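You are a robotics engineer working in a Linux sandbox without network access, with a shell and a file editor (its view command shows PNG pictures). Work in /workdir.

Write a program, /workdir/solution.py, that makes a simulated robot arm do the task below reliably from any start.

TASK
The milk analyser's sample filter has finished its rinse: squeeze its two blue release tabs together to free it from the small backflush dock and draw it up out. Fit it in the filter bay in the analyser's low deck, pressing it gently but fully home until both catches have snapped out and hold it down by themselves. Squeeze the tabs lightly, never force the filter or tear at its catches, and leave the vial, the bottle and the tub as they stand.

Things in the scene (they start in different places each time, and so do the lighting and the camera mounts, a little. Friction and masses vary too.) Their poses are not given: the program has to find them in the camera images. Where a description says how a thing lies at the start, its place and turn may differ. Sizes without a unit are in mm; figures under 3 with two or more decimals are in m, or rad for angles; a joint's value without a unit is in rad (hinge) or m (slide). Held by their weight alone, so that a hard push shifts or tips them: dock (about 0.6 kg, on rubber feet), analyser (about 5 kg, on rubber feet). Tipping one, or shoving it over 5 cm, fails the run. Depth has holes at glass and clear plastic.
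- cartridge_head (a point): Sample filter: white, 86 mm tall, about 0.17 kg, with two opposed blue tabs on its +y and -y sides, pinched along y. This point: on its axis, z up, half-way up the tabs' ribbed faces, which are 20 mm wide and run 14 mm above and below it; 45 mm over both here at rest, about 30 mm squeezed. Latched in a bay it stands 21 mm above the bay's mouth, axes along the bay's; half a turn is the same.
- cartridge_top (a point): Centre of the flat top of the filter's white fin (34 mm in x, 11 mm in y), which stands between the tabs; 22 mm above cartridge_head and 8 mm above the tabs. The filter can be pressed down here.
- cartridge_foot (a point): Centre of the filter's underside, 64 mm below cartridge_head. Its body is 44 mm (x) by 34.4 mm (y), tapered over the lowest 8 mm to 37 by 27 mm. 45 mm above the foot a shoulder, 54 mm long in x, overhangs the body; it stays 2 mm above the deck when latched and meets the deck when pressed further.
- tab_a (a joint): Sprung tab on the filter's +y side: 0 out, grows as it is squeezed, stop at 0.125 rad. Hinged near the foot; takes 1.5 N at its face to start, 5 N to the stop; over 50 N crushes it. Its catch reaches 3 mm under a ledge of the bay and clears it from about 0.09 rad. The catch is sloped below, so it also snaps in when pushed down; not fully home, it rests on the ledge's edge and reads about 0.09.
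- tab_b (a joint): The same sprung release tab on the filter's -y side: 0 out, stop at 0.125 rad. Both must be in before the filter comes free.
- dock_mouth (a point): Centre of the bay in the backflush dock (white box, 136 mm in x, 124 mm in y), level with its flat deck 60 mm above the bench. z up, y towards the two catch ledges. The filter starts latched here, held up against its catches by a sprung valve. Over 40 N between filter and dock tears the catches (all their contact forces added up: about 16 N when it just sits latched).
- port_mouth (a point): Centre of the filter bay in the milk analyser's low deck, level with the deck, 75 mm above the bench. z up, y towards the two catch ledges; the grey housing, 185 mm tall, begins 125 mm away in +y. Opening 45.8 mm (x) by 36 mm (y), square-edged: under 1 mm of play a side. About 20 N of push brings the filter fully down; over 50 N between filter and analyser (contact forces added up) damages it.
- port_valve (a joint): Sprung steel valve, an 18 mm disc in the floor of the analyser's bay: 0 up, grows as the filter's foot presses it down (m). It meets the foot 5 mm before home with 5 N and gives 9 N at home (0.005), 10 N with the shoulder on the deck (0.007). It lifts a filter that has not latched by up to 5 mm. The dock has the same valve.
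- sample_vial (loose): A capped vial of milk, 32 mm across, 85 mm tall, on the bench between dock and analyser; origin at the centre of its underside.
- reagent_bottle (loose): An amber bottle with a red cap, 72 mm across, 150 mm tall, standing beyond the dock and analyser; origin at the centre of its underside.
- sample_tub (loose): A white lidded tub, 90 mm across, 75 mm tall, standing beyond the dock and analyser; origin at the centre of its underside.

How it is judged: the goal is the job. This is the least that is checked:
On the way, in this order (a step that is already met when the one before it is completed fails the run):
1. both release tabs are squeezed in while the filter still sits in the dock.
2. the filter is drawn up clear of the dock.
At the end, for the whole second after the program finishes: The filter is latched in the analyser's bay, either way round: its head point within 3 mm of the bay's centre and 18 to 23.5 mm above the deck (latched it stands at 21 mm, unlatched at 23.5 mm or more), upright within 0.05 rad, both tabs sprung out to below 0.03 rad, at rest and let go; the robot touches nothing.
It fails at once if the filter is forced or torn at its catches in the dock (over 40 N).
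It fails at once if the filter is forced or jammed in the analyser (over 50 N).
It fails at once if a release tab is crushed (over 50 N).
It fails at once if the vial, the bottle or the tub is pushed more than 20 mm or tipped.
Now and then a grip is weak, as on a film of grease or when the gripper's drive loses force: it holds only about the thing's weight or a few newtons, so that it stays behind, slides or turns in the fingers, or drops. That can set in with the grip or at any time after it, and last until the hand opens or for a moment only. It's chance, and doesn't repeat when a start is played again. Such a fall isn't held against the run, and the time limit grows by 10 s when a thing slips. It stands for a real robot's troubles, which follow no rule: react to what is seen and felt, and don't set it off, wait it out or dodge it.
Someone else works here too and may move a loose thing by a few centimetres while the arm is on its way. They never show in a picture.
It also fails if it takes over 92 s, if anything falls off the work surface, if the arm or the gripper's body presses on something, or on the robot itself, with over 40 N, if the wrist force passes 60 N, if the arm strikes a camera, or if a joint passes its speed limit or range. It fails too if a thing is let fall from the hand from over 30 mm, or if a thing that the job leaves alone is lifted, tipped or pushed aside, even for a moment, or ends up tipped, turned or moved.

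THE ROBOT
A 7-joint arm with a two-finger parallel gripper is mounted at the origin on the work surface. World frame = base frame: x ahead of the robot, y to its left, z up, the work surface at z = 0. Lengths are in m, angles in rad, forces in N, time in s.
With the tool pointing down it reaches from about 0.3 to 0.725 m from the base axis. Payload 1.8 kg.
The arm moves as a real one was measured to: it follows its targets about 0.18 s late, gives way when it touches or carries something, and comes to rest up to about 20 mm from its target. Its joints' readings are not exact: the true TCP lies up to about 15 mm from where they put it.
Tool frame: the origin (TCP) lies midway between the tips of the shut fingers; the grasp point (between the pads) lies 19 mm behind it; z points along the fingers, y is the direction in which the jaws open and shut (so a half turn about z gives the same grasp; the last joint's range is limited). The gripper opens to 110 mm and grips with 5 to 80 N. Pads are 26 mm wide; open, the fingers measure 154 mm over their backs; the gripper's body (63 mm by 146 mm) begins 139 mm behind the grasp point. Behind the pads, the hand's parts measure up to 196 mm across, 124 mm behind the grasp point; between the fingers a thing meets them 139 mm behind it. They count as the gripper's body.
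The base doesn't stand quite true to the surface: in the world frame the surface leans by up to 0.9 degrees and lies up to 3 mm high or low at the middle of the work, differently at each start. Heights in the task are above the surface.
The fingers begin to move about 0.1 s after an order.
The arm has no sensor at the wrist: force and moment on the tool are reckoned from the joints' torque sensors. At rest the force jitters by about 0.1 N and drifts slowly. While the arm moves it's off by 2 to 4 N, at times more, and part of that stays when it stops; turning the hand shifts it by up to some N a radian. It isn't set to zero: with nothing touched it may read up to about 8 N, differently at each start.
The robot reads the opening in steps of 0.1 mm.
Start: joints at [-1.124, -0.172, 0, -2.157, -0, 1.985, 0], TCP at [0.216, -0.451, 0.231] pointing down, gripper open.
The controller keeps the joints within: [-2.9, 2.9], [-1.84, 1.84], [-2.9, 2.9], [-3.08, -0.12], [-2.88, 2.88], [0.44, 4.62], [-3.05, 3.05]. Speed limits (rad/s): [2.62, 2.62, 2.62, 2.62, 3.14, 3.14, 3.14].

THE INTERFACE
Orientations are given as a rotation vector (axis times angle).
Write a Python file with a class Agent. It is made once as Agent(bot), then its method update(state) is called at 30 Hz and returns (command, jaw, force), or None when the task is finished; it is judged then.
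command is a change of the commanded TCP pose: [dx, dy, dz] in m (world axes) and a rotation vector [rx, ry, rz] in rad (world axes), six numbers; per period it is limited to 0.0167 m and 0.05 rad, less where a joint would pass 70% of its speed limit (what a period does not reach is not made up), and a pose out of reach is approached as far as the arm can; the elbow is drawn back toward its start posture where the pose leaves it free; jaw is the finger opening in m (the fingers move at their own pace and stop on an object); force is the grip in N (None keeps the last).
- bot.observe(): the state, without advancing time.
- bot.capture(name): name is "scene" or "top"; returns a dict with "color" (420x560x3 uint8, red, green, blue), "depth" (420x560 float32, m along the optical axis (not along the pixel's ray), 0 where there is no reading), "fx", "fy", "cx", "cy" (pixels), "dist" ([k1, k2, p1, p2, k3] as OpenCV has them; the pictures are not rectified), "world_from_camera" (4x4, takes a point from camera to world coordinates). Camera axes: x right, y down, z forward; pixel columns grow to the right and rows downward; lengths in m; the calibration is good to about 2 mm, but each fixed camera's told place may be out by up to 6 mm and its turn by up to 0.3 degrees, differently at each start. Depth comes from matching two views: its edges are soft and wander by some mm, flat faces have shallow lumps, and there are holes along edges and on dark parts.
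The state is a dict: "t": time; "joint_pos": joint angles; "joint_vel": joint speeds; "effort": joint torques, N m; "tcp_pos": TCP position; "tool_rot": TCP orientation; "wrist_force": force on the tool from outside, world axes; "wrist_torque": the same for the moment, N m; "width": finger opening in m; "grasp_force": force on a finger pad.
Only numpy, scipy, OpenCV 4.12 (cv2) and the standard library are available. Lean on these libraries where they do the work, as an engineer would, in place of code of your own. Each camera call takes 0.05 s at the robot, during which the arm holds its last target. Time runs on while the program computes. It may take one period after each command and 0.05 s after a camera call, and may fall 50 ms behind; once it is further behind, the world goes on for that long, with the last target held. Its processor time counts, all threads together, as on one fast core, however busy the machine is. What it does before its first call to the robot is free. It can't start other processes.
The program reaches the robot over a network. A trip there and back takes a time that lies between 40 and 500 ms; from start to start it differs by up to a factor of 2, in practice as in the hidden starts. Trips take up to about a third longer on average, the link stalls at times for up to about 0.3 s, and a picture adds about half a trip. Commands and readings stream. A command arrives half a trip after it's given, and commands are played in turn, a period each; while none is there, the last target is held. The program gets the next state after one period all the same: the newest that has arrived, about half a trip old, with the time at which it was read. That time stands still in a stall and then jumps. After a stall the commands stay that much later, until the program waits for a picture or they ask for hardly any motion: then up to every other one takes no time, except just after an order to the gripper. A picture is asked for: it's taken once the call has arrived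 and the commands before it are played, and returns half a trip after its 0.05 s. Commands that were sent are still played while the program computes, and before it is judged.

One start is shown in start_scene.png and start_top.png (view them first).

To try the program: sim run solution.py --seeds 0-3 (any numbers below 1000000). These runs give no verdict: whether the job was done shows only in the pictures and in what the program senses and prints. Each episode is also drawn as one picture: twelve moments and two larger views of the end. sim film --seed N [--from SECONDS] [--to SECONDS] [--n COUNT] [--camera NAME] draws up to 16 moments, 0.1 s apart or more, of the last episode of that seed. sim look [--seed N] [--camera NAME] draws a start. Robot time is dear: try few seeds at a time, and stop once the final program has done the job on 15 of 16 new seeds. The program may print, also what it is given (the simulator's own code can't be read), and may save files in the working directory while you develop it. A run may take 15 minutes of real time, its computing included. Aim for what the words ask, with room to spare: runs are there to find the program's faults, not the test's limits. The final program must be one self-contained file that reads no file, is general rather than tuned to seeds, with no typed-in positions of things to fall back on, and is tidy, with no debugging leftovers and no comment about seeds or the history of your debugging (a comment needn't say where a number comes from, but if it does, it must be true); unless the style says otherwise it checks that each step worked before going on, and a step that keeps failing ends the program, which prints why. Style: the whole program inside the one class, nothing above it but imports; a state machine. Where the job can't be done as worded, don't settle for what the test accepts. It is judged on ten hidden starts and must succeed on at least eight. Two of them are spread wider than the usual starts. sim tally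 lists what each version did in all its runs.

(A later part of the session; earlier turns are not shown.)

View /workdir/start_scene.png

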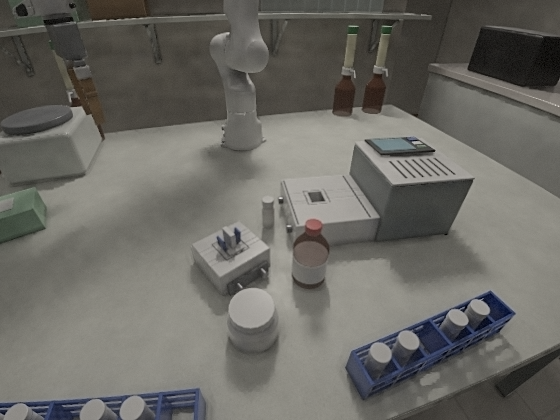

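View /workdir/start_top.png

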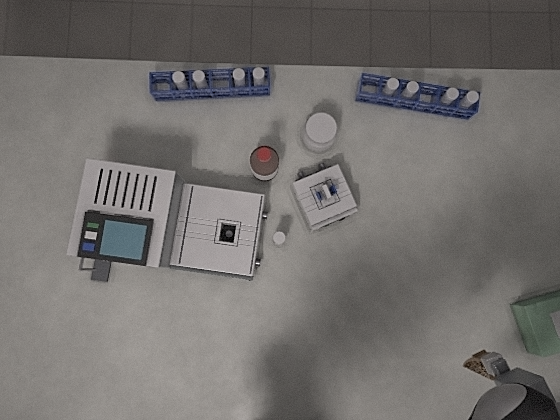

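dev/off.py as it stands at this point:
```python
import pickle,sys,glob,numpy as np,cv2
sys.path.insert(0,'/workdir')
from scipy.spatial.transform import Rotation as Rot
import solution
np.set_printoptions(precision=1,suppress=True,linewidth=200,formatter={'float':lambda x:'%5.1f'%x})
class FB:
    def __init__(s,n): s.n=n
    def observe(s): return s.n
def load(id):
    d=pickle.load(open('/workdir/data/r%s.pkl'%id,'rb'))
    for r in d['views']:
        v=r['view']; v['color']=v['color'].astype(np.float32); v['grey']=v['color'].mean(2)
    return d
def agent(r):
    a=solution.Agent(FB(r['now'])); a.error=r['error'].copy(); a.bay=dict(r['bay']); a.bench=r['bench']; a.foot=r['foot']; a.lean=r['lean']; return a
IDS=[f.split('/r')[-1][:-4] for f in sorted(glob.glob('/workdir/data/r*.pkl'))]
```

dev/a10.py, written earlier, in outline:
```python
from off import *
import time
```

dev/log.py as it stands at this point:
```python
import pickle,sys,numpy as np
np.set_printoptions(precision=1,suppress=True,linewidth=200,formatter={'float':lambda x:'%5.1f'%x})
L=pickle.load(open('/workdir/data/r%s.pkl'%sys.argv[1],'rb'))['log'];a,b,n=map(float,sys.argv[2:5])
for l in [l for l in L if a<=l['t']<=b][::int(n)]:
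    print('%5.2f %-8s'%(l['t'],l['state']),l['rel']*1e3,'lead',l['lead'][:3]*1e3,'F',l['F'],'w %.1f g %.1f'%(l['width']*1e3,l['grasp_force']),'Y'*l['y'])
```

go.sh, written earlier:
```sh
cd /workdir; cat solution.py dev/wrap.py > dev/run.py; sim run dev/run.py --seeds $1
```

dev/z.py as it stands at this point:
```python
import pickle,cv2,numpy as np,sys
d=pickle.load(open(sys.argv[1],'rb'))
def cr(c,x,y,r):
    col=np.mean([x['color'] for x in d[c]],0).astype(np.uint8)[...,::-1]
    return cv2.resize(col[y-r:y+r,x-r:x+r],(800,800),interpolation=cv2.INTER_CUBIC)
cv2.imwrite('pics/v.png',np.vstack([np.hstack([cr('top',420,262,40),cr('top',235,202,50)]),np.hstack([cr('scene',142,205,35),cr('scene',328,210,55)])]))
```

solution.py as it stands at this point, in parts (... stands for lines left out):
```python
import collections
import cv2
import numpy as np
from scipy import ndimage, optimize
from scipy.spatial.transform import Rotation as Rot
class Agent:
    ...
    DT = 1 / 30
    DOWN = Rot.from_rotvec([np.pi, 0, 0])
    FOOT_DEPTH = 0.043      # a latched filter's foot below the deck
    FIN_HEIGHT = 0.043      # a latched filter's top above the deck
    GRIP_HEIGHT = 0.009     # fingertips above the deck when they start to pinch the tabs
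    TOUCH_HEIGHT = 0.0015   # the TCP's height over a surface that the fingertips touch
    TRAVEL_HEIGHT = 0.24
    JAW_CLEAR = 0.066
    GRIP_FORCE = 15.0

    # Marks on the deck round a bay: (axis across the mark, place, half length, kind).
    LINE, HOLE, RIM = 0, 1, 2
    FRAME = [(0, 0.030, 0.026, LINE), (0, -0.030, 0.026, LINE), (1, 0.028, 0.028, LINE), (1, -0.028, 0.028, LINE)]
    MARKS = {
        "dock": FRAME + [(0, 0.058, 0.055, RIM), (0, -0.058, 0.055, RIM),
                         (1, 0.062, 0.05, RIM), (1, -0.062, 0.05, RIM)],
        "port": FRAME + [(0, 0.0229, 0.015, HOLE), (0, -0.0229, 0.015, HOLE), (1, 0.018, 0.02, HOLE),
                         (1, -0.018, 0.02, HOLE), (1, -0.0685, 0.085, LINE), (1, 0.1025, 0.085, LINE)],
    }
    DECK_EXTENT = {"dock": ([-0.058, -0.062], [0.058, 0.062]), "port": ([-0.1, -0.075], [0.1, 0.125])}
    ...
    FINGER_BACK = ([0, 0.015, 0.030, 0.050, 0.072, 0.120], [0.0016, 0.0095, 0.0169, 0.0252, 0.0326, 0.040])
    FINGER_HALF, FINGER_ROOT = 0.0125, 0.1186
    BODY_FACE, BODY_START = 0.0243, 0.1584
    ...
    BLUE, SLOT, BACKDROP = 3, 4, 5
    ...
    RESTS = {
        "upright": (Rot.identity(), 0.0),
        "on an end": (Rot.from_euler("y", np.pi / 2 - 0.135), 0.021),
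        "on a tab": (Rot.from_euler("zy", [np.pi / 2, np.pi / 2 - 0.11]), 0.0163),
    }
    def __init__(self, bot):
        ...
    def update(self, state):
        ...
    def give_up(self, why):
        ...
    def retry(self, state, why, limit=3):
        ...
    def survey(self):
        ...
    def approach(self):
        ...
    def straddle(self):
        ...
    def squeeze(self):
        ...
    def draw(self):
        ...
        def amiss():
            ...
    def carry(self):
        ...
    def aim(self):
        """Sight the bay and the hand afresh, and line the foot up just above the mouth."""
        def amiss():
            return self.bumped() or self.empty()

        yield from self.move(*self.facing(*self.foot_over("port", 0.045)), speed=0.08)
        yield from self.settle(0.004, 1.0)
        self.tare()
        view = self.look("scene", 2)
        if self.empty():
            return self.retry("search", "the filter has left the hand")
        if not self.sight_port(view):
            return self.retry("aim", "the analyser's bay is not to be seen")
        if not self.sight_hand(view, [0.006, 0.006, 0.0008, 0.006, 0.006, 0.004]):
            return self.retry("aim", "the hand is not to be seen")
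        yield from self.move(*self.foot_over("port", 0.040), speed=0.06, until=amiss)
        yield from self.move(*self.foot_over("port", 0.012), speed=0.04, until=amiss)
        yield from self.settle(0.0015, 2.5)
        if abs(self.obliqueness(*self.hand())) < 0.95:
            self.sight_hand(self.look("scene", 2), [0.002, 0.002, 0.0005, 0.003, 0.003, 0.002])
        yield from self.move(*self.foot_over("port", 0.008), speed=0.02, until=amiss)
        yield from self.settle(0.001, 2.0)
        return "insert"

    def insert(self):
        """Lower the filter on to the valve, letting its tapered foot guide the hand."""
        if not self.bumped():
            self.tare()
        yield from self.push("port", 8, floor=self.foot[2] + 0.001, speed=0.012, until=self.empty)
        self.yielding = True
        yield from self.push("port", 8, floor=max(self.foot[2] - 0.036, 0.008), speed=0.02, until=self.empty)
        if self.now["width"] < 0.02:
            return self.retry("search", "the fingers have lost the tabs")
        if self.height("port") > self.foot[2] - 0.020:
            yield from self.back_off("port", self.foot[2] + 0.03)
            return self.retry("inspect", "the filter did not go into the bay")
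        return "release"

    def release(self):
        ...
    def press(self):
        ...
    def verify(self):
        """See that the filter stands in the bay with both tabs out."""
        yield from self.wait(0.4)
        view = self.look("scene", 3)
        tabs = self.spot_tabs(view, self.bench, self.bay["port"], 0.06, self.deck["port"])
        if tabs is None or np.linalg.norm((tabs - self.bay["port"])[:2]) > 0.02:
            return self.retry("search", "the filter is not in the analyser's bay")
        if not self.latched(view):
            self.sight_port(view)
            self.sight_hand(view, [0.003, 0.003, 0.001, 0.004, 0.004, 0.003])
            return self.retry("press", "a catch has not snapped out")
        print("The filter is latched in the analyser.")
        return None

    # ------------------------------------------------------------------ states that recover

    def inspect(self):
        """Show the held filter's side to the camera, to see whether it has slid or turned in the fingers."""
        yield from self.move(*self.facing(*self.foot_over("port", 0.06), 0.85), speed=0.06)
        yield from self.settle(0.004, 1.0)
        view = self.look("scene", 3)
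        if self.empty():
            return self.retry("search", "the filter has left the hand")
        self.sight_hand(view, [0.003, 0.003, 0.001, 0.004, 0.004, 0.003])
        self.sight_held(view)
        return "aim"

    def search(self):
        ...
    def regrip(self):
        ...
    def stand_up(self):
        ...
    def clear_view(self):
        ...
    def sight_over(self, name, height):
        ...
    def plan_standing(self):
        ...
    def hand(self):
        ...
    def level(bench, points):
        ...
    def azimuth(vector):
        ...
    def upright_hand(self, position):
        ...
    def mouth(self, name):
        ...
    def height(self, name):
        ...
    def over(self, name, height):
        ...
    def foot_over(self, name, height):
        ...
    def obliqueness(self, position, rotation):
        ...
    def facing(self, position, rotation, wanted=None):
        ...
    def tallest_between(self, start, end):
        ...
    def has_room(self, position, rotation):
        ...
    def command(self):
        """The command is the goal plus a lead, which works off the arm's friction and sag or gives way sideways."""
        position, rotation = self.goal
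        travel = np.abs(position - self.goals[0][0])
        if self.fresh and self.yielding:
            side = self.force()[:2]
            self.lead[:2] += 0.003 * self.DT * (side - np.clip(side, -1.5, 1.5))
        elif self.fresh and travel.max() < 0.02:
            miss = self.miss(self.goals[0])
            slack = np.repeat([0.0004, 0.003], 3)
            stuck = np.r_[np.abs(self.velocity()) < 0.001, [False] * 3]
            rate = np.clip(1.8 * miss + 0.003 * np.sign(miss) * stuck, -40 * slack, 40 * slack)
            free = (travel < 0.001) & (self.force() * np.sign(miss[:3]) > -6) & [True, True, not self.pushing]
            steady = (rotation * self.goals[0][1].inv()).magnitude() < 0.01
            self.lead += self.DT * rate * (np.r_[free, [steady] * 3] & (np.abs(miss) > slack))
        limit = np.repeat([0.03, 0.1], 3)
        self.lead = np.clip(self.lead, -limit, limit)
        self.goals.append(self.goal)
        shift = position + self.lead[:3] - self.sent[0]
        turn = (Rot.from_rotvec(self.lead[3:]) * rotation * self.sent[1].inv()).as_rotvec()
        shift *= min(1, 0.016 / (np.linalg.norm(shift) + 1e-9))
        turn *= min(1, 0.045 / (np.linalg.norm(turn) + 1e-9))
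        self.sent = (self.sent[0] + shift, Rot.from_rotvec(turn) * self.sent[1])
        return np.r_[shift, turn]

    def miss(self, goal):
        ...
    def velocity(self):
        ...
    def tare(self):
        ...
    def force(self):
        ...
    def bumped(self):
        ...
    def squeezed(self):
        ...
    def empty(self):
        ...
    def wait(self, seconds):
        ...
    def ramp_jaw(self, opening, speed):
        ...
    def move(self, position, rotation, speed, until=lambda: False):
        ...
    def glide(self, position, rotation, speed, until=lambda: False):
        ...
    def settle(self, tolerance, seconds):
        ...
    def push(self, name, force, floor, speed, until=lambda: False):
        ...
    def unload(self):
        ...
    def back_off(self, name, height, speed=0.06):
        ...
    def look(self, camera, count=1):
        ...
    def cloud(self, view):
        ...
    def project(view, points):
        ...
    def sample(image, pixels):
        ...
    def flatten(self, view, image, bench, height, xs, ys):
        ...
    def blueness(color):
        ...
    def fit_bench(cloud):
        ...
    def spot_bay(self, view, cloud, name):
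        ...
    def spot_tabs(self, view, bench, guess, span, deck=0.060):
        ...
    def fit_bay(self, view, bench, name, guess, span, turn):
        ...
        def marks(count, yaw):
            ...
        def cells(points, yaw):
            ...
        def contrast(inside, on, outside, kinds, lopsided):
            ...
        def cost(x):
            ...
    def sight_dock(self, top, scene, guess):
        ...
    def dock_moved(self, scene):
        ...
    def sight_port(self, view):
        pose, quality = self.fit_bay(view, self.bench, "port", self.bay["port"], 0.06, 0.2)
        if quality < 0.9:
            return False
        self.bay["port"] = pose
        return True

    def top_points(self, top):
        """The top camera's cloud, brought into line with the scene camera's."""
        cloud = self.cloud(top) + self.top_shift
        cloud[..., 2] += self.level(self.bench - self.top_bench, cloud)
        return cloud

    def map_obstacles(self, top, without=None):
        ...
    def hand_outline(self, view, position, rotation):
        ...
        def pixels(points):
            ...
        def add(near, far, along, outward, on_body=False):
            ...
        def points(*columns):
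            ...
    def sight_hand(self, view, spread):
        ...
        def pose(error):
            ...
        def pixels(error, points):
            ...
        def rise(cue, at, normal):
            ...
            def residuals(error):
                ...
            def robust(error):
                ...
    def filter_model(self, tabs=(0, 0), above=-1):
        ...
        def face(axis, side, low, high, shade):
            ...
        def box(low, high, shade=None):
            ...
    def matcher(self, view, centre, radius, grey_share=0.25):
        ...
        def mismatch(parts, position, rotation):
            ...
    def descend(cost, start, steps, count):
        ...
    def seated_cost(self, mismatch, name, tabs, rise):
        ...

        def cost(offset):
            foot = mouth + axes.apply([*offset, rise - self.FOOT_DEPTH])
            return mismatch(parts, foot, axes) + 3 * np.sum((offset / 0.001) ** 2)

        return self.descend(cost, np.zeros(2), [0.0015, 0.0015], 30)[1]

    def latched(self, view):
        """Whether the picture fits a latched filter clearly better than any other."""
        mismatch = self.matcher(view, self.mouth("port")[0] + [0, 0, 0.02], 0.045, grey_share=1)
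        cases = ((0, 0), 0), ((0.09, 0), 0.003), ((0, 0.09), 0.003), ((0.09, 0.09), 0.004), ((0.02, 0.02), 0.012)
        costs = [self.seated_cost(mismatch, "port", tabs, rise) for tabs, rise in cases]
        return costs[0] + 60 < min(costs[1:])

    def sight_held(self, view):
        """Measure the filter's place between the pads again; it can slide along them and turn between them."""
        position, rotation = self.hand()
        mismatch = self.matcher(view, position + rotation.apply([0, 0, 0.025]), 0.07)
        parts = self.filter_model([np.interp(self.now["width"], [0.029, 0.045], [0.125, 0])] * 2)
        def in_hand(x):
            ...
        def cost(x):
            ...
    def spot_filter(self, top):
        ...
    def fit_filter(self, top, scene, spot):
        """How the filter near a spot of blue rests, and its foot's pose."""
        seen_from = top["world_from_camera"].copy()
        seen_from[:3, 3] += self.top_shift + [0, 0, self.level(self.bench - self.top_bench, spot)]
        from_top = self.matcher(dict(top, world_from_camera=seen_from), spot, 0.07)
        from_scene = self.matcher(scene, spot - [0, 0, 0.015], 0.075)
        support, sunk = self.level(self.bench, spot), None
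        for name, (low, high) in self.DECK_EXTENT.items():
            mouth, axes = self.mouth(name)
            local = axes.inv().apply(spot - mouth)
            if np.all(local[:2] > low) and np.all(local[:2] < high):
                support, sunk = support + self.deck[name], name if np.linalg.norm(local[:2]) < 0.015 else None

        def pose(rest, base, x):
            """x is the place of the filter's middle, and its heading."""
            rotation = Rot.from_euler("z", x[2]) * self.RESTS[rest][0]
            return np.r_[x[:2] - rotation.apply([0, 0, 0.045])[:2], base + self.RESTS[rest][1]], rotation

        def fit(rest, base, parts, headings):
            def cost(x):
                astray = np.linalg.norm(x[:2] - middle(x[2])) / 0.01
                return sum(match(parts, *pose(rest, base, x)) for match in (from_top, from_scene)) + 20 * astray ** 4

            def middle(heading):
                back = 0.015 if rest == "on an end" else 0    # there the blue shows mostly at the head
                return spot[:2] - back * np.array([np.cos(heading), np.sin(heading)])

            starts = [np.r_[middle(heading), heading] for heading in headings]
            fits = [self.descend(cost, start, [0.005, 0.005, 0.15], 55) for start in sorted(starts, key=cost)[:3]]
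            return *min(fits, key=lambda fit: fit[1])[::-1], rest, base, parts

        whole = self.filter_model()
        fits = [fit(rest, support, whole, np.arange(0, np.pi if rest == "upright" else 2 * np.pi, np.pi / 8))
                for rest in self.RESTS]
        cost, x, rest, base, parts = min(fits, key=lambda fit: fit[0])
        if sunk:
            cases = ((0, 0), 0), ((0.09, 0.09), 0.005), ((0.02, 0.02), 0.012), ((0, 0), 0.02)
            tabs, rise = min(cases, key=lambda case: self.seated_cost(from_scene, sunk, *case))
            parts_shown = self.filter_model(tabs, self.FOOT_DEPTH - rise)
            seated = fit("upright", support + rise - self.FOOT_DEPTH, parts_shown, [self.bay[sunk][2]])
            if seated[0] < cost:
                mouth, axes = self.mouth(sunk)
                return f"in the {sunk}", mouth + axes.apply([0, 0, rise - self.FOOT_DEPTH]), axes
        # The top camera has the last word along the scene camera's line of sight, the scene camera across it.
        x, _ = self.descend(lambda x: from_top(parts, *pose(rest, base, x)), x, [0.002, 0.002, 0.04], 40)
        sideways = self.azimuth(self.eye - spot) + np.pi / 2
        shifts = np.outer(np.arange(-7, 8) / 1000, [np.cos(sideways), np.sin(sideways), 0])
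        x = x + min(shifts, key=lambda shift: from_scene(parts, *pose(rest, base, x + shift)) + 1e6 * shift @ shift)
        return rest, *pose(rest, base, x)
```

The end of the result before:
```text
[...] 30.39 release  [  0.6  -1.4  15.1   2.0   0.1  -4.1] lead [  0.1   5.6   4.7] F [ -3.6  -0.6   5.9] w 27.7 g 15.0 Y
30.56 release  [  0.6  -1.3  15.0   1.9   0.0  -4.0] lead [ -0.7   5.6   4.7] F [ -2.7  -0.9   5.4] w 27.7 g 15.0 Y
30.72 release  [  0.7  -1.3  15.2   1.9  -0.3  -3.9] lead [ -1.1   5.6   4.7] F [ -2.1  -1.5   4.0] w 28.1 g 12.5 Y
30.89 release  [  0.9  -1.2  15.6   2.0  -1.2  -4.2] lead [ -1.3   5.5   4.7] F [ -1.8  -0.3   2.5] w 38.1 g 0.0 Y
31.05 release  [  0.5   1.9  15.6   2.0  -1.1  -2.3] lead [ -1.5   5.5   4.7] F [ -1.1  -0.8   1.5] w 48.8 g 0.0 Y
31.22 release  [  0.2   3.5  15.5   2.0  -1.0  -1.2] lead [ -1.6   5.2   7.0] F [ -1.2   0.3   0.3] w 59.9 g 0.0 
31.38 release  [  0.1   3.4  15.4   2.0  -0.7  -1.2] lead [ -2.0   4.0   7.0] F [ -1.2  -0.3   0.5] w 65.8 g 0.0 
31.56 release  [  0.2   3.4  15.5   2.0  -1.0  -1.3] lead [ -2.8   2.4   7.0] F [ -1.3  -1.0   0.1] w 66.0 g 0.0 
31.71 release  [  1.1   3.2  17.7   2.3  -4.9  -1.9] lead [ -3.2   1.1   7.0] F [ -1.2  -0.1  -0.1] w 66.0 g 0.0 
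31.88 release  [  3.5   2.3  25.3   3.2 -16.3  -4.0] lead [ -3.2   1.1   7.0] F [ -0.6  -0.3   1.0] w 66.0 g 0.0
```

```bash
cd /workdir && cat > dev/cross.py <<'E'
from off import *
import os
fs=sorted(glob.glob('/workdir/data/r*.pkl'),key=os.path.getmtime)[-int(sys.argv[1]):]
for f in fs:
    d=pickle.load(open(f,'rb')); L=d['log']
    I=[l for l in L if l['state']=='insert']
    if not I: continue
    Y=[l for l in I if l['y']]
    A=[l for l in L if l['state']=='aim']; S=[l for l in L if l['state']=='squeeze']
    k=I.index(Y[0]) if False else next(i for i,l in enumerate(I) if l['y'])
    print(f[-11:-4],'aim %.1f s'%(I[0]['t']-A[0]['t']),'sq',S[0]['miss'][:3]*1e3,'start',I[0]['miss'][:2]*1e3,'deck',I[k]['miss'][:2]*1e3,'+',I[min(k+8,len(I)-1)]['miss'][:2]*1e3,'end',I[-1]['miss'][:2]*1e3,'maxF',np.abs([l['F'] for l in I]).max(0),'T %.0f'%L[-1]['t'])
E
cd dev; python3 cross.py 30
```

```text
1252198 aim 7.7 s sq [  0.7  -0.6   0.3] start [  0.7  -0.5] deck [ -1.5   0.4] + [ -2.2  -0.4] end [ -4.9  -1.6] maxF [  4.2   2.5  14.8] T 43
1246130 aim 7.4 s sq [  1.0   0.6  -0.7] start [  1.1  -0.1] deck [ -0.6  -0.0] + [ -1.2  -0.8] end [  0.2  -3.5] maxF [  4.5   3.5  14.1] T 41
1232077 aim 4.2 s sq [  0.7   1.0  -0.5] start [ -0.4   0.3] deck [ -1.8  -0.7] + [ -1.0  -0.6] end [ -1.2  -2.6] maxF [  3.4   3.4  14.0] T 37
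1247095 aim 6.7 s sq [  0.5   0.5  -0.8] start [ -0.9  -0.8] deck [ -1.6   0.5] + [ -0.6   0.0] end [ -2.5  -1.0] maxF [  3.4   2.3  13.5] T 39
1241574 aim 7.5 s sq [  0.2   0.1  -1.5] start [  0.8  -1.1] deck [ -1.4   0.4] + [ -1.9  -0.1] end [ -1.3  -0.7] maxF [  5.3   1.9  15.9] T 42
1244539 aim 5.8 s sq [  0.4   0.3  -0.3] start [ -0.1  -0.2] deck [ -2.3  -0.5] + [ -2.6  -0.6] end [ -3.5  -0.6] maxF [  3.3   2.6  13.9] T 39
1230114 aim 7.6 s sq [ -0.4   0.3  -1.1] start [  1.8   1.5] deck [ -2.0  -1.2] + [ -2.5  -1.3] end [ -1.5  -1.6] maxF [  6.0   3.4  15.2] T 41
1242434 aim 6.5 s sq [  1.0   0.6  -0.4] start [ -1.2   1.2] deck [  0.9  -0.2] + [  1.6   0.5] end [  1.0  -0.2] maxF [  3.2   2.4  13.0] T 39
1237023 aim 7.5 s sq [  0.7  -1.0  -0.9] start [ -0.4   0.3] deck [ -2.1  -0.7] + [ -2.8  -0.1] end [ -0.8  -0.4] maxF [  4.6   2.5  13.9] T 42
1235641 aim 6.5 s sq [  1.3  -0.4  -0.7] start [  0.3   1.0] deck [  1.3   0.6] + [  0.8   0.3] end [  2.9   0.1] maxF [  2.9   2.1   2.0] T 41
1245093 aim 8.5 s sq [  1.6   0.6  -0.7] start [  3.2   0.3] deck [ -0.3  -0.3] + [ -1.1  -0.5] end [ -0.9   2.2] maxF [  3.7   5.0   3.0] T 57
1233158 aim 7.8 s sq [  1.5  -0.5  -1.2] start [ -0.3  -0.3] deck [ -2.3  -0.4] + [ -2.9  -0.4] end [ -3.0  -0.4] maxF [  1.9   1.5   4.5] T 38
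1221714 aim 5.8 s sq [  1.5  -1.3   0.7] start [  0.5   0.2] deck [ -1.4  -0.1] + [ -1.0   0.5] end [ -1.1  -0.4] maxF [  2.2   2.3   2.7] T 88
1234179 aim 56.0 s sq [  1.4  -0.6   0.1] start [  0.9  -1.0] deck [  0.1   0.2] + [  0.0  -0.7] end [  0.2  -1.4] maxF [  2.9   1.5   1.5] T 88
1233963 aim 6.3 s sq [  0.8  -0.1  -0.7] start [ -0.0  -0.4] deck [  1.2   0.9] + [ -1.3   0.2] end [ -0.9   0.0] maxF [  1.9   3.2   2.8] T 36
1249904 aim 7.1 s sq [  0.1   0.3  -0.6] start [  0.6   0.4] deck [ -0.8  -0.2] + [ -1.3  -0.1] end [ -0.4  -0.4] maxF [  3.0   4.4   8.5] T 53
1219857 aim 8.8 s sq [  0.1  -0.6  -0.6] start [  1.0   0.3] deck [ -0.9   0.3] + [ -0.9   0.1] end [ -1.0  -0.9] maxF [  3.0   4.1   9.6] T 42
1251688 aim 8.9 s sq [  1.2   0.6  -1.0] start [ -1.3  -0.8] deck [ -1.1   0.9] + [  0.2   1.0] end [  0.6   1.4] maxF [  1.6   2.7   2.9] T 41
1221739 aim 8.1 s sq [ -0.2   0.3  -0.3] start [  2.5   0.5] deck [ -0.3  -0.4] + [ -2.1  -0.2] end [ -2.2   1.0] maxF [  2.9   2.9   4.7] T 41
1240389 aim 5.9 s sq [  0.9  -0.7   0.8] start [ -0.1  -0.3] deck [  0.6   0.8] + [  0.5   0.4] end [  1.8   2.3] maxF [  2.7   3.7   3.4] T 41
```

```bash
cd /workdir && python3 - <<'E'
s=open('solution.py').read()
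def rep(a,b):
    global s
    assert s.count(a)==1,a
    s=s.replace(a,b)
rep('''        yield from self.move(*self.foot_over("port", 0.012), speed=0.04, until=amiss)
        yield from self.settle(0.0015, 2.5)
''','''        yield from self.move(*self.foot_over("port", 0.028), speed=0.03, until=amiss)
        yield from self.settle(0.002, 1.5)
''')
rep('''        yield from self.move(*self.foot_over("port", 0.008), speed=0.02, until=amiss)
        yield from self.settle(0.001, 2.0)
''','''        yield from self.move(*self.foot_over("port", 0.026), speed=0.02, until=amiss)
''')
rep('line the foot up just above the mouth','line the foot up above the mouth')
rep('''        """Lower the filter on to the valve, letting its tapered foot guide the hand."""
''','''        """Lower the filter on to the valve, letting its tapered foot guide the hand.

        The way down is slow and unbroken, since the arm steers best while its joints do not stick.
        """
''')
rep('floor=self.foot[2] + 0.001, speed=0.012,','floor=self.foot[2] + 0.001, speed=0.009,')
rep('''            rate = np.clip(1.8 * miss + 0.003''','''            coming = miss - 0.35 * np.r_[self.velocity(), 0, 0, 0]    # the miss once the arm has caught up
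            rate = np.clip(1.8 * coming + 0.003''')
rep('''        if tabs is None or np.linalg.norm((tabs - self.bay["port"])[:2]) > 0.02:
            return self.retry("search", "the filter is not in the analyser's bay")
        if not self.latched(view):
            self.sight_port(view)
            self.sight_hand(view, [0.003, 0.003, 0.001, 0.004, 0.004, 0.003])
            return self.retry("press", "a catch has not snapped out")
        print("The filter is latched in the analyser.")
        return None
''','''        if tabs is None or np.linalg.norm((tabs - self.bay["port"])[:2]) > 0.04:
            return self.retry("search", "the filter is not in the analyser's bay", 1)
        evidence = self.latch_evidence(view)
        if 0 < evidence < self.CONVINCING:    # the fin can hide the far tab from the scene camera
            yield from self.clear_view()
            top = self.in_line(self.look("top", 3), self.bay["port"])
            evidence = self.latch_evidence(top, self.look("scene", 3))
        if evidence < self.CONVINCING:
            return self.retry("realign", "a catch has not snapped out", 2)
        print("The filter is latched in the analyser.")
        return None
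''')
rep('''    def inspect(self):
''','''    def realign(self):
        """Sight the bay and the hand afresh before a press."""
        if self.height("port") > 0.14:
            yield from self.sight_over("port", 0.09)
        view = self.look("scene", 2)
        self.sight_port(view)
        self.sight_hand(view, [0.003, 0.003, 0.001, 0.004, 0.004, 0.003])
        return "press"

    def inspect(self):
''')
rep('''    def latched(self, view):
        """Whether the picture fits a latched filter clearly better than any other."""
        mismatch = self.matcher(view, self.mouth("port")[0] + [0, 0, 0.02], 0.045, grey_share=1)
        cases = ((0, 0), 0), ((0.09, 0), 0.003), ((0, 0.09), 0.003), ((0.09, 0.09), 0.004), ((0.02, 0.02), 0.012)
        costs = [self.seated_cost(mismatch, "port", tabs, rise) for tabs, rise in cases]
        return costs[0] + 60 < min(costs[1:])
''','''    def latch_evidence(self, *views):
        """By how much the pictures fit a latched filter better than any unlatched one."""
        matchers = [self.matcher(view, self.mouth("port")[0] + [0, 0, 0.02], 0.045, grey_share=1) for view in views]
        cases = ((0, 0), 0), ((0.09, 0), 0.003), ((0, 0.09), 0.003), ((0.09, 0.09), 0.004), ((0.02, 0.02), 0.012)
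        costs = [sum(self.seated_cost(mismatch, "port", *case) for mismatch in matchers) for case in cases]
        return min(costs[1:]) - costs[0]
''')
rep('''        seen_from = top["world_from_camera"].copy()
        seen_from[:3, 3] += self.top_shift + [0, 0, self.level(self.bench - self.top_bench, spot)]
        from_top = self.matcher(dict(top, world_from_camera=seen_from), spot, 0.07)
''','''        from_top = self.matcher(self.in_line(top, spot), spot, 0.07)
''')
rep('''    def top_points(self, top):
''','''    def in_line(self, top, place):
        """The top camera's picture, with its pose brought into line with the scene camera's about a place."""
        pose = top["world_from_camera"].copy()
        pose[:3, 3] += self.top_shift + [0, 0, self.level(self.bench - self.top_bench, place)]
        return dict(top, world_from_camera=pose)

    def top_points(self, top):
''')
rep('''    GRIP_FORCE = 15.0
''','''    GRIP_FORCE = 15.0
    CONVINCING = 60         # how much better a picture must fit one drawing of the filter than another
''')
open('solution.py','w').write(s)
E
sed -e 's/    CONVINCING = 60 .*/    CONVINCING = 60/' -i /dev/null 2>/dev/null
cat solution.py dev/wrap.py > dev/run.py
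# forced top-camera path on the oblique start
sed 's/if 0 < evidence < self.CONVINCING:/print("ev",evidence)\n        if True:/; s/        if evidence < self.CONVINCING:/        print("ev2",evidence)\n        if evidence < self.CONVINCING:/' dev/run.py > dev/run3.py
sim run dev/run3.py --seeds 106 | grep -v '^ *hand\|bay'; bash dev/go.sh 102,104,108 | grep -v '^ *hand\|  bay'; cd dev; python3 cross.py 4
```

```text
seed 106: ran (84.29 s, 1.59 s of it while the program computed)
  peaks (forces smoothed over 0.04 s; joint_speed as a share of its limit): {'wrist_N': 22.55, 'joint_speed': 0.33}
  printed:
    id 1240389
    0.0 approach [ -317.3  -280.2   174.6   -12.8     7.3 -1082.8] w 110.5 [-0.  0.  0.] 
    4.4 straddle [-5.5  3.6 83.4 15.1  3.4  2.9] w 66.0 [-1.7 -1.2  2.6] 
    12.3 squeeze [-1.4 -0.4  9.2 -2.   2.6 -4.1] w 66.0 [ 0.  -0.3  0.7] 
    14.0 draw [-0.9 -0.7 14.3 -2.2  1.6 -1.9] w 27.4 [-2.9  0.2  1. ] [ 1.  -0.  52.2]
    15.8 carry [-6.5 -1.  62.1 -2.   9.1 -2.8] w 27.4 [-1.5  1.  -2.6] [ 1.  -0.  52.2]
    19.4 aim [ -14.3  -16.1  106.7    6.     5.2 -198.3] w 27.4 [-1.6  1.9 -1.7] [ 1.  -0.  52.2]
    23.8 insert [-0.6  0.6 79.9 -1.3  3.8  6.7] w 27.4 [-0.2  0.1  0.1] [ 1.  -0.  52.2]
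    29.7 release [-3.9 -1.4 15.9 -0.8  8.5 -0.9] w 27.4 [-0.8 -0.1  0.7] [ 1.  -0.  52.2]
    32.0 press [  3.8   0.6  54.2   2.7 -20.   -1. ] w 66.0 [-1.6 -0.1  1. ] [ 1.  -0.  52.2]
    40.2 verify [ 3.5 -1.1 82.1 -1.5  3.6 -9.2] w 2.0 [ 2.2 -0.8 -1.1] [ 1.  -0.  52.2]
    ev 68.93608109887987
    ev2 20.329285238830835
    In 'verify', a catch has not snapped out; going to 'realign'.
    44.7 realign [ -334.1  -281.5   176.5   -32.1    45.6 -1091. ] w 2.0 [ 3.7  0.8 -2.2] [ 1.  -0.  52.2]
    49.8 press [   9.3    3.6   94.1   -0.4    3.  -227.4] w 2.0 [ 1.1 -0.6 -1.6] [ 1.  -0.  52.2]
    58.6 verify [ 5.9 -1.3 84.  -6.6  2.   8.1] w 2.0 [-0.2  1.9 -1. ] [ 1.  -0.  52.2]
    ev 52.301340396402566
    ev2 -3.0535672154692293
    In 'verify', a catch has not snapped out; going to 'realign'.
    63.0 realign [ -333.4  -282.3   176.8   -34.3    39.5 -1096.1] w 2.0 [1.4 3.6 0.7] [ 1.  -0.  52.2]
    68.2 press [ -19.     1.8   94.6   -1.1    0.4 -211.2] w 2.0 [-2.6  2.2 -0.7] [ 1.  -0.  52.2]
    77.4 verify [ 2.3 -1.2 86.8 -2.3 -2.9 -0.2] w 2.0 [ 1.6  1.2 -1.2] [ 1.  -0.  52.2]
    ev 18.836172172128954
    ev2 56.769208732830975
    Stopped in 'verify': a catch has not snapped out.
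    81.8 None [ -334.2  -279.6   176.3   -35.8    52.7 -1080.9] w 2.0 [ 3.   1.7 -0.1] [ 1.  -0.  52.2]
seed 106 drawn, picture: /workdir/pics/film_49_106.png
1 run
seed 102: ran (43.02 s, 0.94 s of it while the program computed)
  peaks (forces smoothed over 0.04 s; joint_speed as a share of its limit): {'wrist_N': 22.2, 'joint_speed': 0.21}; upsets: ['analyser was moved 26 mm at 18.3 s']
  printed:
    id 1251688
    0.0 approach [-193.2 -383.6  178.6  -10.7   -4.3 -920.1] w 110.5 [0. 0. 0.] 
    4.5 straddle [-13.2   2.1  79.6  22.5  19.9   4.4] w 66.0 [ 2.1 -1.4  1.3] 
    12.8 squeeze [-3.6 -2.2  8.6 -6.3  3.1 -2. ] w 66.0 [-0.3 -0.1  0.2] 
    14.7 draw [-3.9 -1.4 14.7 -7.2  0.7 -0.2] w 27.7 [ 2.1  0.5 -0.2] [ 3.9 -0.  51.6]
    16.6 carry [-3.6 -1.6 58.  -9.7  7.2 -1.3] w 27.7 [ 0.9  0.6 -1. ] [ 3.9 -0.  51.6]
    18.9 aim [-23.6 -43.6 104.7 -11.   -9.2 -60.3] w 27.7 [ 1.7  0.2 -0.5] [ 3.9 -0.  51.6]
    24.1 insert [-4.4 -0.5 80.1 -3.2 -1.6  2.9] w 27.7 [ 0.2 -0.  -0.1] [ 3.9 -0.  51.6]
    30.0 release [-3.3 -1.8 15.1  2.8 -1.8 -3.8] w 27.7 [ 1.4 -0.3 -0.1] [ 3.9 -0.  51.6]
    32.4 press [ -3.   -0.1  60.    3.2 -16.   -1.8] w 66.0 [-0.5  1.   0.5] [ 3.9 -0.  51.6]
    40.3 verify [-0.   1.3 77.5  1.   1.4 -5.5] w 2.0 [-0.7  3.1 -0.1] [ 3.9 -0.  51.6]
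    The filter is latched in the analyser.
    40.7 None [ 0.4  0.  98.   1.  -0.7 -8.4] w 2.0 [1.9 3.  0.1] [ 3.9 -0.  51.6]
seed 104: ran (41.35 s, 0.82 s of it while the program computed)
  peaks (forces smoothed over 0.04 s; joint_speed as a share of its limit): {'wrist_N': 17.54, 'joint_speed': 0.27}
  printed:
    id 1221739
    0.0 approach [-289.8 -440.7  177.2    0.5   -3.  -752.3] w 110.5 [0. 0. 0.] 
    4.6 straddle [-8.5  4.2 72.   2.1 10.7 -4.1] w 66.0 [-0.2  0.1  1.3] 
    12.7 squeeze [-0.6 -2.  10.2 -3.  -2.4  1.9] w 66.0 [-0.2  0.3  0.3] 
    14.4 draw [-1.6 -0.1 15.3 -0.1 -2.7 -0.3] w 27.6 [-1.4  0.5  4.3] [ 1.4 -0.  53.2]
    16.2 carry [-5.8 -2.8 60.4 -4.7  4.5 -1.4] w 27.6 [-0.1 -0.4 -0.2] [ 1.4 -0.  53.2]
    19.0 aim [  3.6 -20.7 107.8  -0.4  20.5 -43.3] w 27.6 [-0.8 -0.3 -2.3] [ 1.4 -0.  53.2]
    23.9 insert [-4.5  0.8 79.9  1.  -4.4  5.4] w 27.6 [-0.1 -0.1  0.3] [ 1.4 -0.  53.2]
    29.2 release [-1.1 -1.2 17.   3.8 -3.  -4.3] w 27.7 [ 0.7 -0.2  0.3] [ 1.4 -0.  53.2]
    31.5 press [  3.8   0.4  59.8   3.9 -21.4  -2.1] w 66.0 [ 1.  -1.4  0.5] [ 1.4 -0.  53.2]
    38.7 verify [ 2.4  1.7 83.6  0.8  2.8 -6.2] w 2.0 [-1.8  0.6  0.2] [ 1.4 -0.  53.2]
    The filter is latched in the analyser.
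    39.1 None [ 0.8  0.6 98.7  0.7  0.4 -7.9] w 2.0 [-2.6  2.4 -1.3] [ 1.4 -0.  53.2]
seed 108: ran (41.74 s, 1.06 s of it while the program computed)
  peaks (forces smoothed over 0.04 s; joint_speed as a share of its limit): {'wrist_N': 18.15, 'joint_speed': 0.3}; upsets: ['analyser was moved 27 mm at 19.0 s']
  printed:
    id 1216257
    0.0 approach [-387.  -255.2  170.    -9.3    8.  -977.7] w 110.5 [-0.  0.  0.] 
    4.6 straddle [-7.5  5.8 80.3 10.8 19.  -3.9] w 66.0 [ 1.2 -3.4 -2. ] 
    13.2 squeeze [-1.9  0.5  8.9  0.8  2.8 -0.2] w 66.0 [ 0.2 -0.4 -0.5] 
    14.8 draw [-1.4  0.4 14.9  2.2  2.6 -3.1] w 27.8 [-1.  -1.4  0.8] [ 1.5  0.  51.9]
    16.7 carry [-1.4 -0.3 61.5  1.4  7.9 -4.6] w 27.8 [-0.5  0.9 -0.6] [ 1.5  0.  51.9]
    19.8 aim [  6.4 -13.3 112.8   2.5  30.5  30.6] w 27.8 [ 0.1 -0.6 -0.7] [ 1.5  0.  51.9]
    24.5 insert [-2.9  0.4 80.9  2.8  2.2  4.4] w 27.8 [-0.1 -0.  -0.1] [ 1.5  0.  51.9]
    30.0 release [-0.8  1.7 15.2 -0.9  4.2 -0.1] w 27.8 [0.3 2.9 2. ] [ 1.5  0.  51.9]
    32.3 press [  4.2   1.   62.   -0.6 -14.3  -4.5] w 66.0 [0.9 2.4 1.8] [ 1.5  0.  51.9]
    39.3 verify [ 1.6 -0.4 83.8 -2.9 10.6 -0.6] w 2.0 [-0.2  1.1 -0.6] [ 1.5  0.  51.9]
    The filter is latched in the analyser.
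    39.7 None [ 1.1  0.  99.2 -1.9  2.4  0.4] w 2.0 [-1.6 -0.6  1. ] [ 1.5  0.  51.9]
seed 102 drawn, picture: /workdir/pics/film_52_102.png
seed 104 drawn, picture: /workdir/pics/film_52_104.png
seed 108 drawn, picture: /workdir/pics/film_52_108.png
3 run
1240389 aim 4.4 s sq [ -0.1  -0.4  -0.3] start [ -0.1  -0.6] deck [  0.2   0.1] + [  0.1   0.0] end [  2.4   2.4] maxF [  2.0   3.2   7.7] T 82
1221739 aim 4.9 s sq [ -0.7  -0.1  -1.2] start [  3.1  -0.2] deck [ -0.4  -0.7] + [ -1.0  -0.3] end [ -0.7   1.2] maxF [  2.9   3.2   2.5] T 39
1251688 aim 5.2 s sq [  1.0  -0.0   0.4] start [  0.4   0.6] deck [  0.7   0.3] + [  0.2   0.2] end [ -0.9   1.8] maxF [  2.1   2.8   3.7] T 41
1216257 aim 4.7 s sq [  0.7  -0.7  -0.1] start [  1.6  -0.4] deck [  0.1   0.1] + [  0.1   0.0] end [ -0.4  -1.6] maxF [  2.6   5.9   3.0] T 40
```

```bash
cd /workdir && cat > dev/a15.py <<'E'
from a10 import *
cases = ((0, 0), 0), ((0.09, 0), 0.003), ((0, 0.09), 0.003), ((0.09, 0.09), 0.004), ((0.02, 0.02), 0.012)
d=load(sys.argv[1]); a=replay(d); cols=[]
for r in d['views'][2:]:
    v=r['view']
    if r['state']!='verify': continue
    a.bay=dict(r['bay']);a.now=r['now'];a.error=r['error']
    m,A=a.mouth('port')
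    if v['camera']=='top': v=a.in_line(v,m)
    for gs in (1,.25,0):
        mm=a.matcher(v,m+[0,0,.02],.045,grey_share=gs)
        c=np.array([a.seated_cost(mm,'port',*k) for k in cases])
        print('%.0f'%r['now']['t'],v['camera'],gs,c[0].round(),c[1:]-c[0],a.bay['port']*1e3)
    u0=a.project(v,m+[0,0,.02]).astype(int)-25;Z=7
    im=cv2.resize(np.clip(v['color'][u0[1]:u0[1]+50,u0[0]:u0[0]+50,::-1]*1.1,0,255).astype(np.uint8),None,fx=Z,fy=Z,interpolation=cv2.INTER_CUBIC); raw=im.copy()
    p=m+A.apply([0,0,-.043])
    for c,n,s in a.filter_model()[2:]:
        for q in c[:6]: cv2.polylines(im,[((a.project(v,A.apply(q)+p)-u0+.5)*Z).astype(np.int32)],True,(0,255,0),1)
    cols.append(np.vstack([raw,im]))
cv2.imwrite('pics/v.png',np.hstack(cols[:5]))
E
cd dev; python3 a15.py 1240389; ls pics/v.png ../pics/v.png; python3 log.py 1240389 35 40 6
```

```text
41 scene 1 1178.0 [ 85.6  68.9 124.9 441.9] [420.6 296.3 338.8]
41 scene 0.25 374.0 [ 30.6  12.4  48.5 204.1] [420.6 296.3 338.8]
41 scene 0 99.0 [  8.9  -6.9  22.0 129.4] [420.6 296.3 338.8]
45 top 1 1607.0 [130.6 -39.7 133.1  28.7] [420.6 296.3 338.8]
45 top 0.25 581.0 [ 24.3 -48.4  39.3   9.9] [420.6 296.3 338.8]
45 top 0 228.0 [ -8.6 -44.1  18.7  -9.4] [420.6 296.3 338.8]
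46 scene 1 1092.0 [ 96.3  60.0 120.7 448.9] [420.6 296.3 338.8]
46 scene 0.25 355.0 [ 24.7   3.4  39.3 197.9] [420.6 296.3 338.8]
46 scene 0 101.0 [  3.1 -11.3  12.6 122.7] [420.6 296.3 338.8]
60 scene 1 1385.0 [139.2  52.3 116.0 458.4] [411.3 293.0 340.9]
60 scene 0.25 571.0 [ 57.7 -15.7  19.4 181.8] [411.3 293.0 340.9]
60 scene 0 288.0 [ 26.0 -41.4 -10.0  86.4] [411.3 293.0 340.9]
63 top 1 1840.0 [ 90.4 -48.0  85.5 -37.5] [411.3 293.0 340.9]
63 top 0.25 816.0 [  1.0 -52.0   0.4 -43.6] [411.3 293.0 340.9]
63 top 0 450.0 [-27.1 -38.0 -18.3 -44.3] [411.3 293.0 340.9]
64 scene 1 1364.0 [134.9  45.0 108.5 448.5] [411.3 293.0 340.9]
64 scene 0.25 565.0 [ 52.1 -21.8  15.4 175.5] [411.3 293.0 340.9]
64 scene 0 286.0 [ 24.5 -41.2 -10.5  84.2] [411.3 293.0 340.9]
78 scene 1 1320.0 [ 18.8  53.0  93.1 326.4] [429.0 299.1 333.4]
78 scene 0.25 480.0 [-16.7  24.4  38.6  99.1] [429.0 299.1 333.4]
78 scene 0 185.0 [-28.2  12.4  20.4  37.3] [429.0 299.1 333.4]
82 top 1 1846.0 [166.8  -0.9 211.8  93.9] [429.0 299.1 333.4]
82 top 0.25 764.0 [ 52.0 -17.0  71.2  66.2] [429.0 299.1 333.4]
82 top 0 375.0 [ 13.8 -15.9  30.5  39.3] [429.0 299.1 333.4]
83 scene 1 1242.0 [ 24.8  57.6  94.2 330.0] [429.0 299.1 333.4]
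83 scene 0.25 469.0 [-22.2  18.6  28.7  95.2] [429.0 299.1 333.4]
83 scene 0 198.0 [-36.3   4.4   9.3  26.7] [429.0 299.1 333.4]
../pics/v.png
35.02 press    [ -2.2  -0.4  59.1  -7.2  11.5   0.6] lead [  1.4   6.7   3.1] F [  2.2  -1.8   0.4] w 2.0 g 0.0 
35.22 press    [ -2.3  -0.2  56.6  -7.7  13.7   1.0] lead [  2.8   7.8   3.1] F [  1.3  -1.7  -1.0] w 2.0 g 0.0 
35.42 press    [ -0.2   0.5  53.9  -6.4  10.2   1.1] lead [  2.7   7.8   3.1] F [  1.3  -0.2  -0.4] w 2.0 g 0.0 
35.61 press    [  2.3   1.2  51.3  -4.8   6.0   1.0] lead [  1.5   6.4   3.1] F [  1.7   0.2  -1.1] w 2.0 g 0.0 
35.82 press    [  3.1   1.5  50.3  -3.7   4.7   0.2] lead [  1.5   6.4   3.1] F [  0.2   0.7   2.5] w 2.0 g 1.6 Y
36.02 press    [  3.4   1.7  49.8  -2.0   3.4  -1.1] lead [  1.5   6.4   3.1] F [ -1.3  -0.2   5.0] w 2.0 g 3.3 Y
36.21 press    [  3.7   2.0  49.3  -0.9   1.4  -1.4] lead [  1.5   6.4   3.1] F [ -1.6  -0.0   5.0] w 2.0 g 3.7 Y
36.40 press    [  3.6   2.1  48.1  -0.1  -0.4  -1.5] lead [  1.4   6.4   3.1] F [ -1.1  -1.0   7.0] w 2.0 g 4.2 Y
36.62 press    [  3.5   2.2  46.6   0.8  -2.6  -1.4] lead [  1.4   6.3   3.1] F [ -1.0  -2.1   8.3] w 2.0 g 4.7 Y
36.82 press    [  3.4   2.3  45.1   1.6  -4.6  -1.3] lead [  1.4   6.1   3.1] F [  0.6  -2.0   9.9] w 2.0 g 4.6 Y
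37.01 press    [  3.4   2.0  43.1   2.8  -7.7  -2.0] lead [  1.4   5.6   3.1] F [ -1.6  -1.7  10.0] w 2.0 g 6.1 Y
37.22 press    [  3.4   2.1  43.0   2.9  -8.0  -1.9] lead [  1.0   5.5   3.1] F [ -2.3  -1.6  12.3] w 2.0 g 6.4 Y
37.41 press    [  3.4   2.1  42.7   3.1  -8.6  -1.9] lead [  0.3   5.4   3.1] F [ -2.9  -2.0  14.9] w 2.0 g 7.7 Y
37.61 press    [  2.9   2.0  42.1   3.0  -7.9  -1.8] lead [ -1.4   4.6   3.1] F [ -4.9  -3.5  16.7] w 2.0 g 9.1 Y
37.82 press    [  2.7   2.1  41.8   3.0  -7.9  -1.6] lead [ -3.7   3.1   3.1] F [ -5.5  -4.1  18.1] w 2.0 g 9.9 Y
38.01 press    [  2.4   2.1  41.6   3.1  -8.3  -1.5] lead [ -6.0   1.3   3.1] F [ -4.9  -4.5  19.3] w 2.0 g 10.5 Y
38.21 press    [  2.1   2.1  41.5   4.2 -12.0  -1.3] lead [ -7.6  -0.2   3.1] F [ -4.0  -4.1  20.6] w 2.0 g 10.2 Y
38.41 press    [  2.0   2.0  41.6   5.8 -17.1  -1.3] lead [ -7.1  -0.5   3.1] F [ -3.3  -2.9  18.1] w 2.0 g 9.8 Y
38.62 press    [  1.9   2.0  41.6   7.0 -21.3  -1.3] lead [ -4.6   0.6   3.1] F [ -3.4  -2.7  17.5] w 2.0 g 9.6 Y
38.82 press    [  1.9   2.0  42.0   7.3 -22.4  -1.4] lead [ -1.9   1.7   3.1] F [ -3.0  -1.5  14.7] w 2.0 g 7.8 Y
39.01 press    [  2.1   2.0  42.3   7.8 -22.9  -1.9] lead [  0.7   2.7   3.1] F [ -2.4  -1.6  11.4] w 2.0 g 6.2 Y
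39.21 press    [  2.2   1.9  42.7   8.3 -23.2  -2.7] lead [  0.3   1.7   7.0] F [ -2.0  -1.5   8.0] w 2.0 g 4.6 
39.42 press    [  2.3   1.4  45.1   7.0 -18.9  -3.9] lead [ -0.7   1.0   7.0] F [  0.7  -1.1   3.8] w 2.0 g 2.4 
39.62 press    [  1.7  -0.5  47.3   4.6 -11.7  -6.9] lead [ -1.2   1.0   7.0] F [  1.3  -2.4  -0.5] w 2.0 g 0.0 
39.82 press    [  1.4  -1.2  54.1   0.7   0.3  -8.1] lead [ -1.2   1.0   7.0] F [  1.4  -1.7  -0.8] w 2.0 g 0.0 
ls: cannot access 'pics/v.png': No such file or directory
```

```bash
cd /workdir && python3 dev/a15.py 1240389 >/dev/null; cat >> dev/a16.py <<'E'
from a10 import *
d=load(sys.argv[1]); a=replay(d); print('top->',a.bay['port']*1e3, a.top_shift*1e3); ims=[]
p0=a.bay['port'].copy()
for r in d['views']:
    v=r['view']
    if v['camera']!='scene': continue
    pose,q=a.fit_bay(v,a.bench,'port',p0,.06,.2); print('%.0f'%r['now']['t'],r['state'],pose*1e3,'%.2f'%q)
    if r['state'] in('realign','verify','aim'):
        u=a.project(v,a.mouth('port')[0]).astype(int); ims.append(cv2.resize(np.clip(v['color'][u[1]-60:u[1]+40,u[0]-70:u[0]+70,::-1]*1.2,0,255).astype(np.uint8),None,fx=3,fy=3,interpolation=cv2.INTER_CUBIC))
cv2.imwrite('pics/w.png',np.vstack([np.hstack(ims[:3]),np.hstack(ims[3:6])]))
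E
python3 dev/a16.py 1240389
```

View /workdir/pics/v.png

View /workdir/pics/w.png

```text
top-> [420.4 296.2 339.3] [ -4.6   3.4   0.0]
1 survey [420.5 296.2 339.2] 1.80
5 approach [420.4 296.2 337.4] 1.78
6 straddle [420.4 296.2 338.5] 1.78
10 straddle [420.4 296.3 337.3] 1.78
21 aim [420.6 296.3 338.8] 1.74
41 verify [411.3 293.0 341.7] 1.11
46 verify [410.8 293.1 334.8] 1.05
50 realign [411.3 293.1 340.0] 1.09
50 realign [411.4 293.0 341.9] 1.11
60 verify [429.3 299.3 332.3] 1.18
64 verify [429.0 299.2 338.8] 1.20
69 realign [428.9 299.1 333.2] 1.18
69 realign [429.0 299.1 334.0] 1.18
78 verify [428.9 299.2 339.9] 1.11
83 verify [430.1 299.7 332.1] 1.10
```

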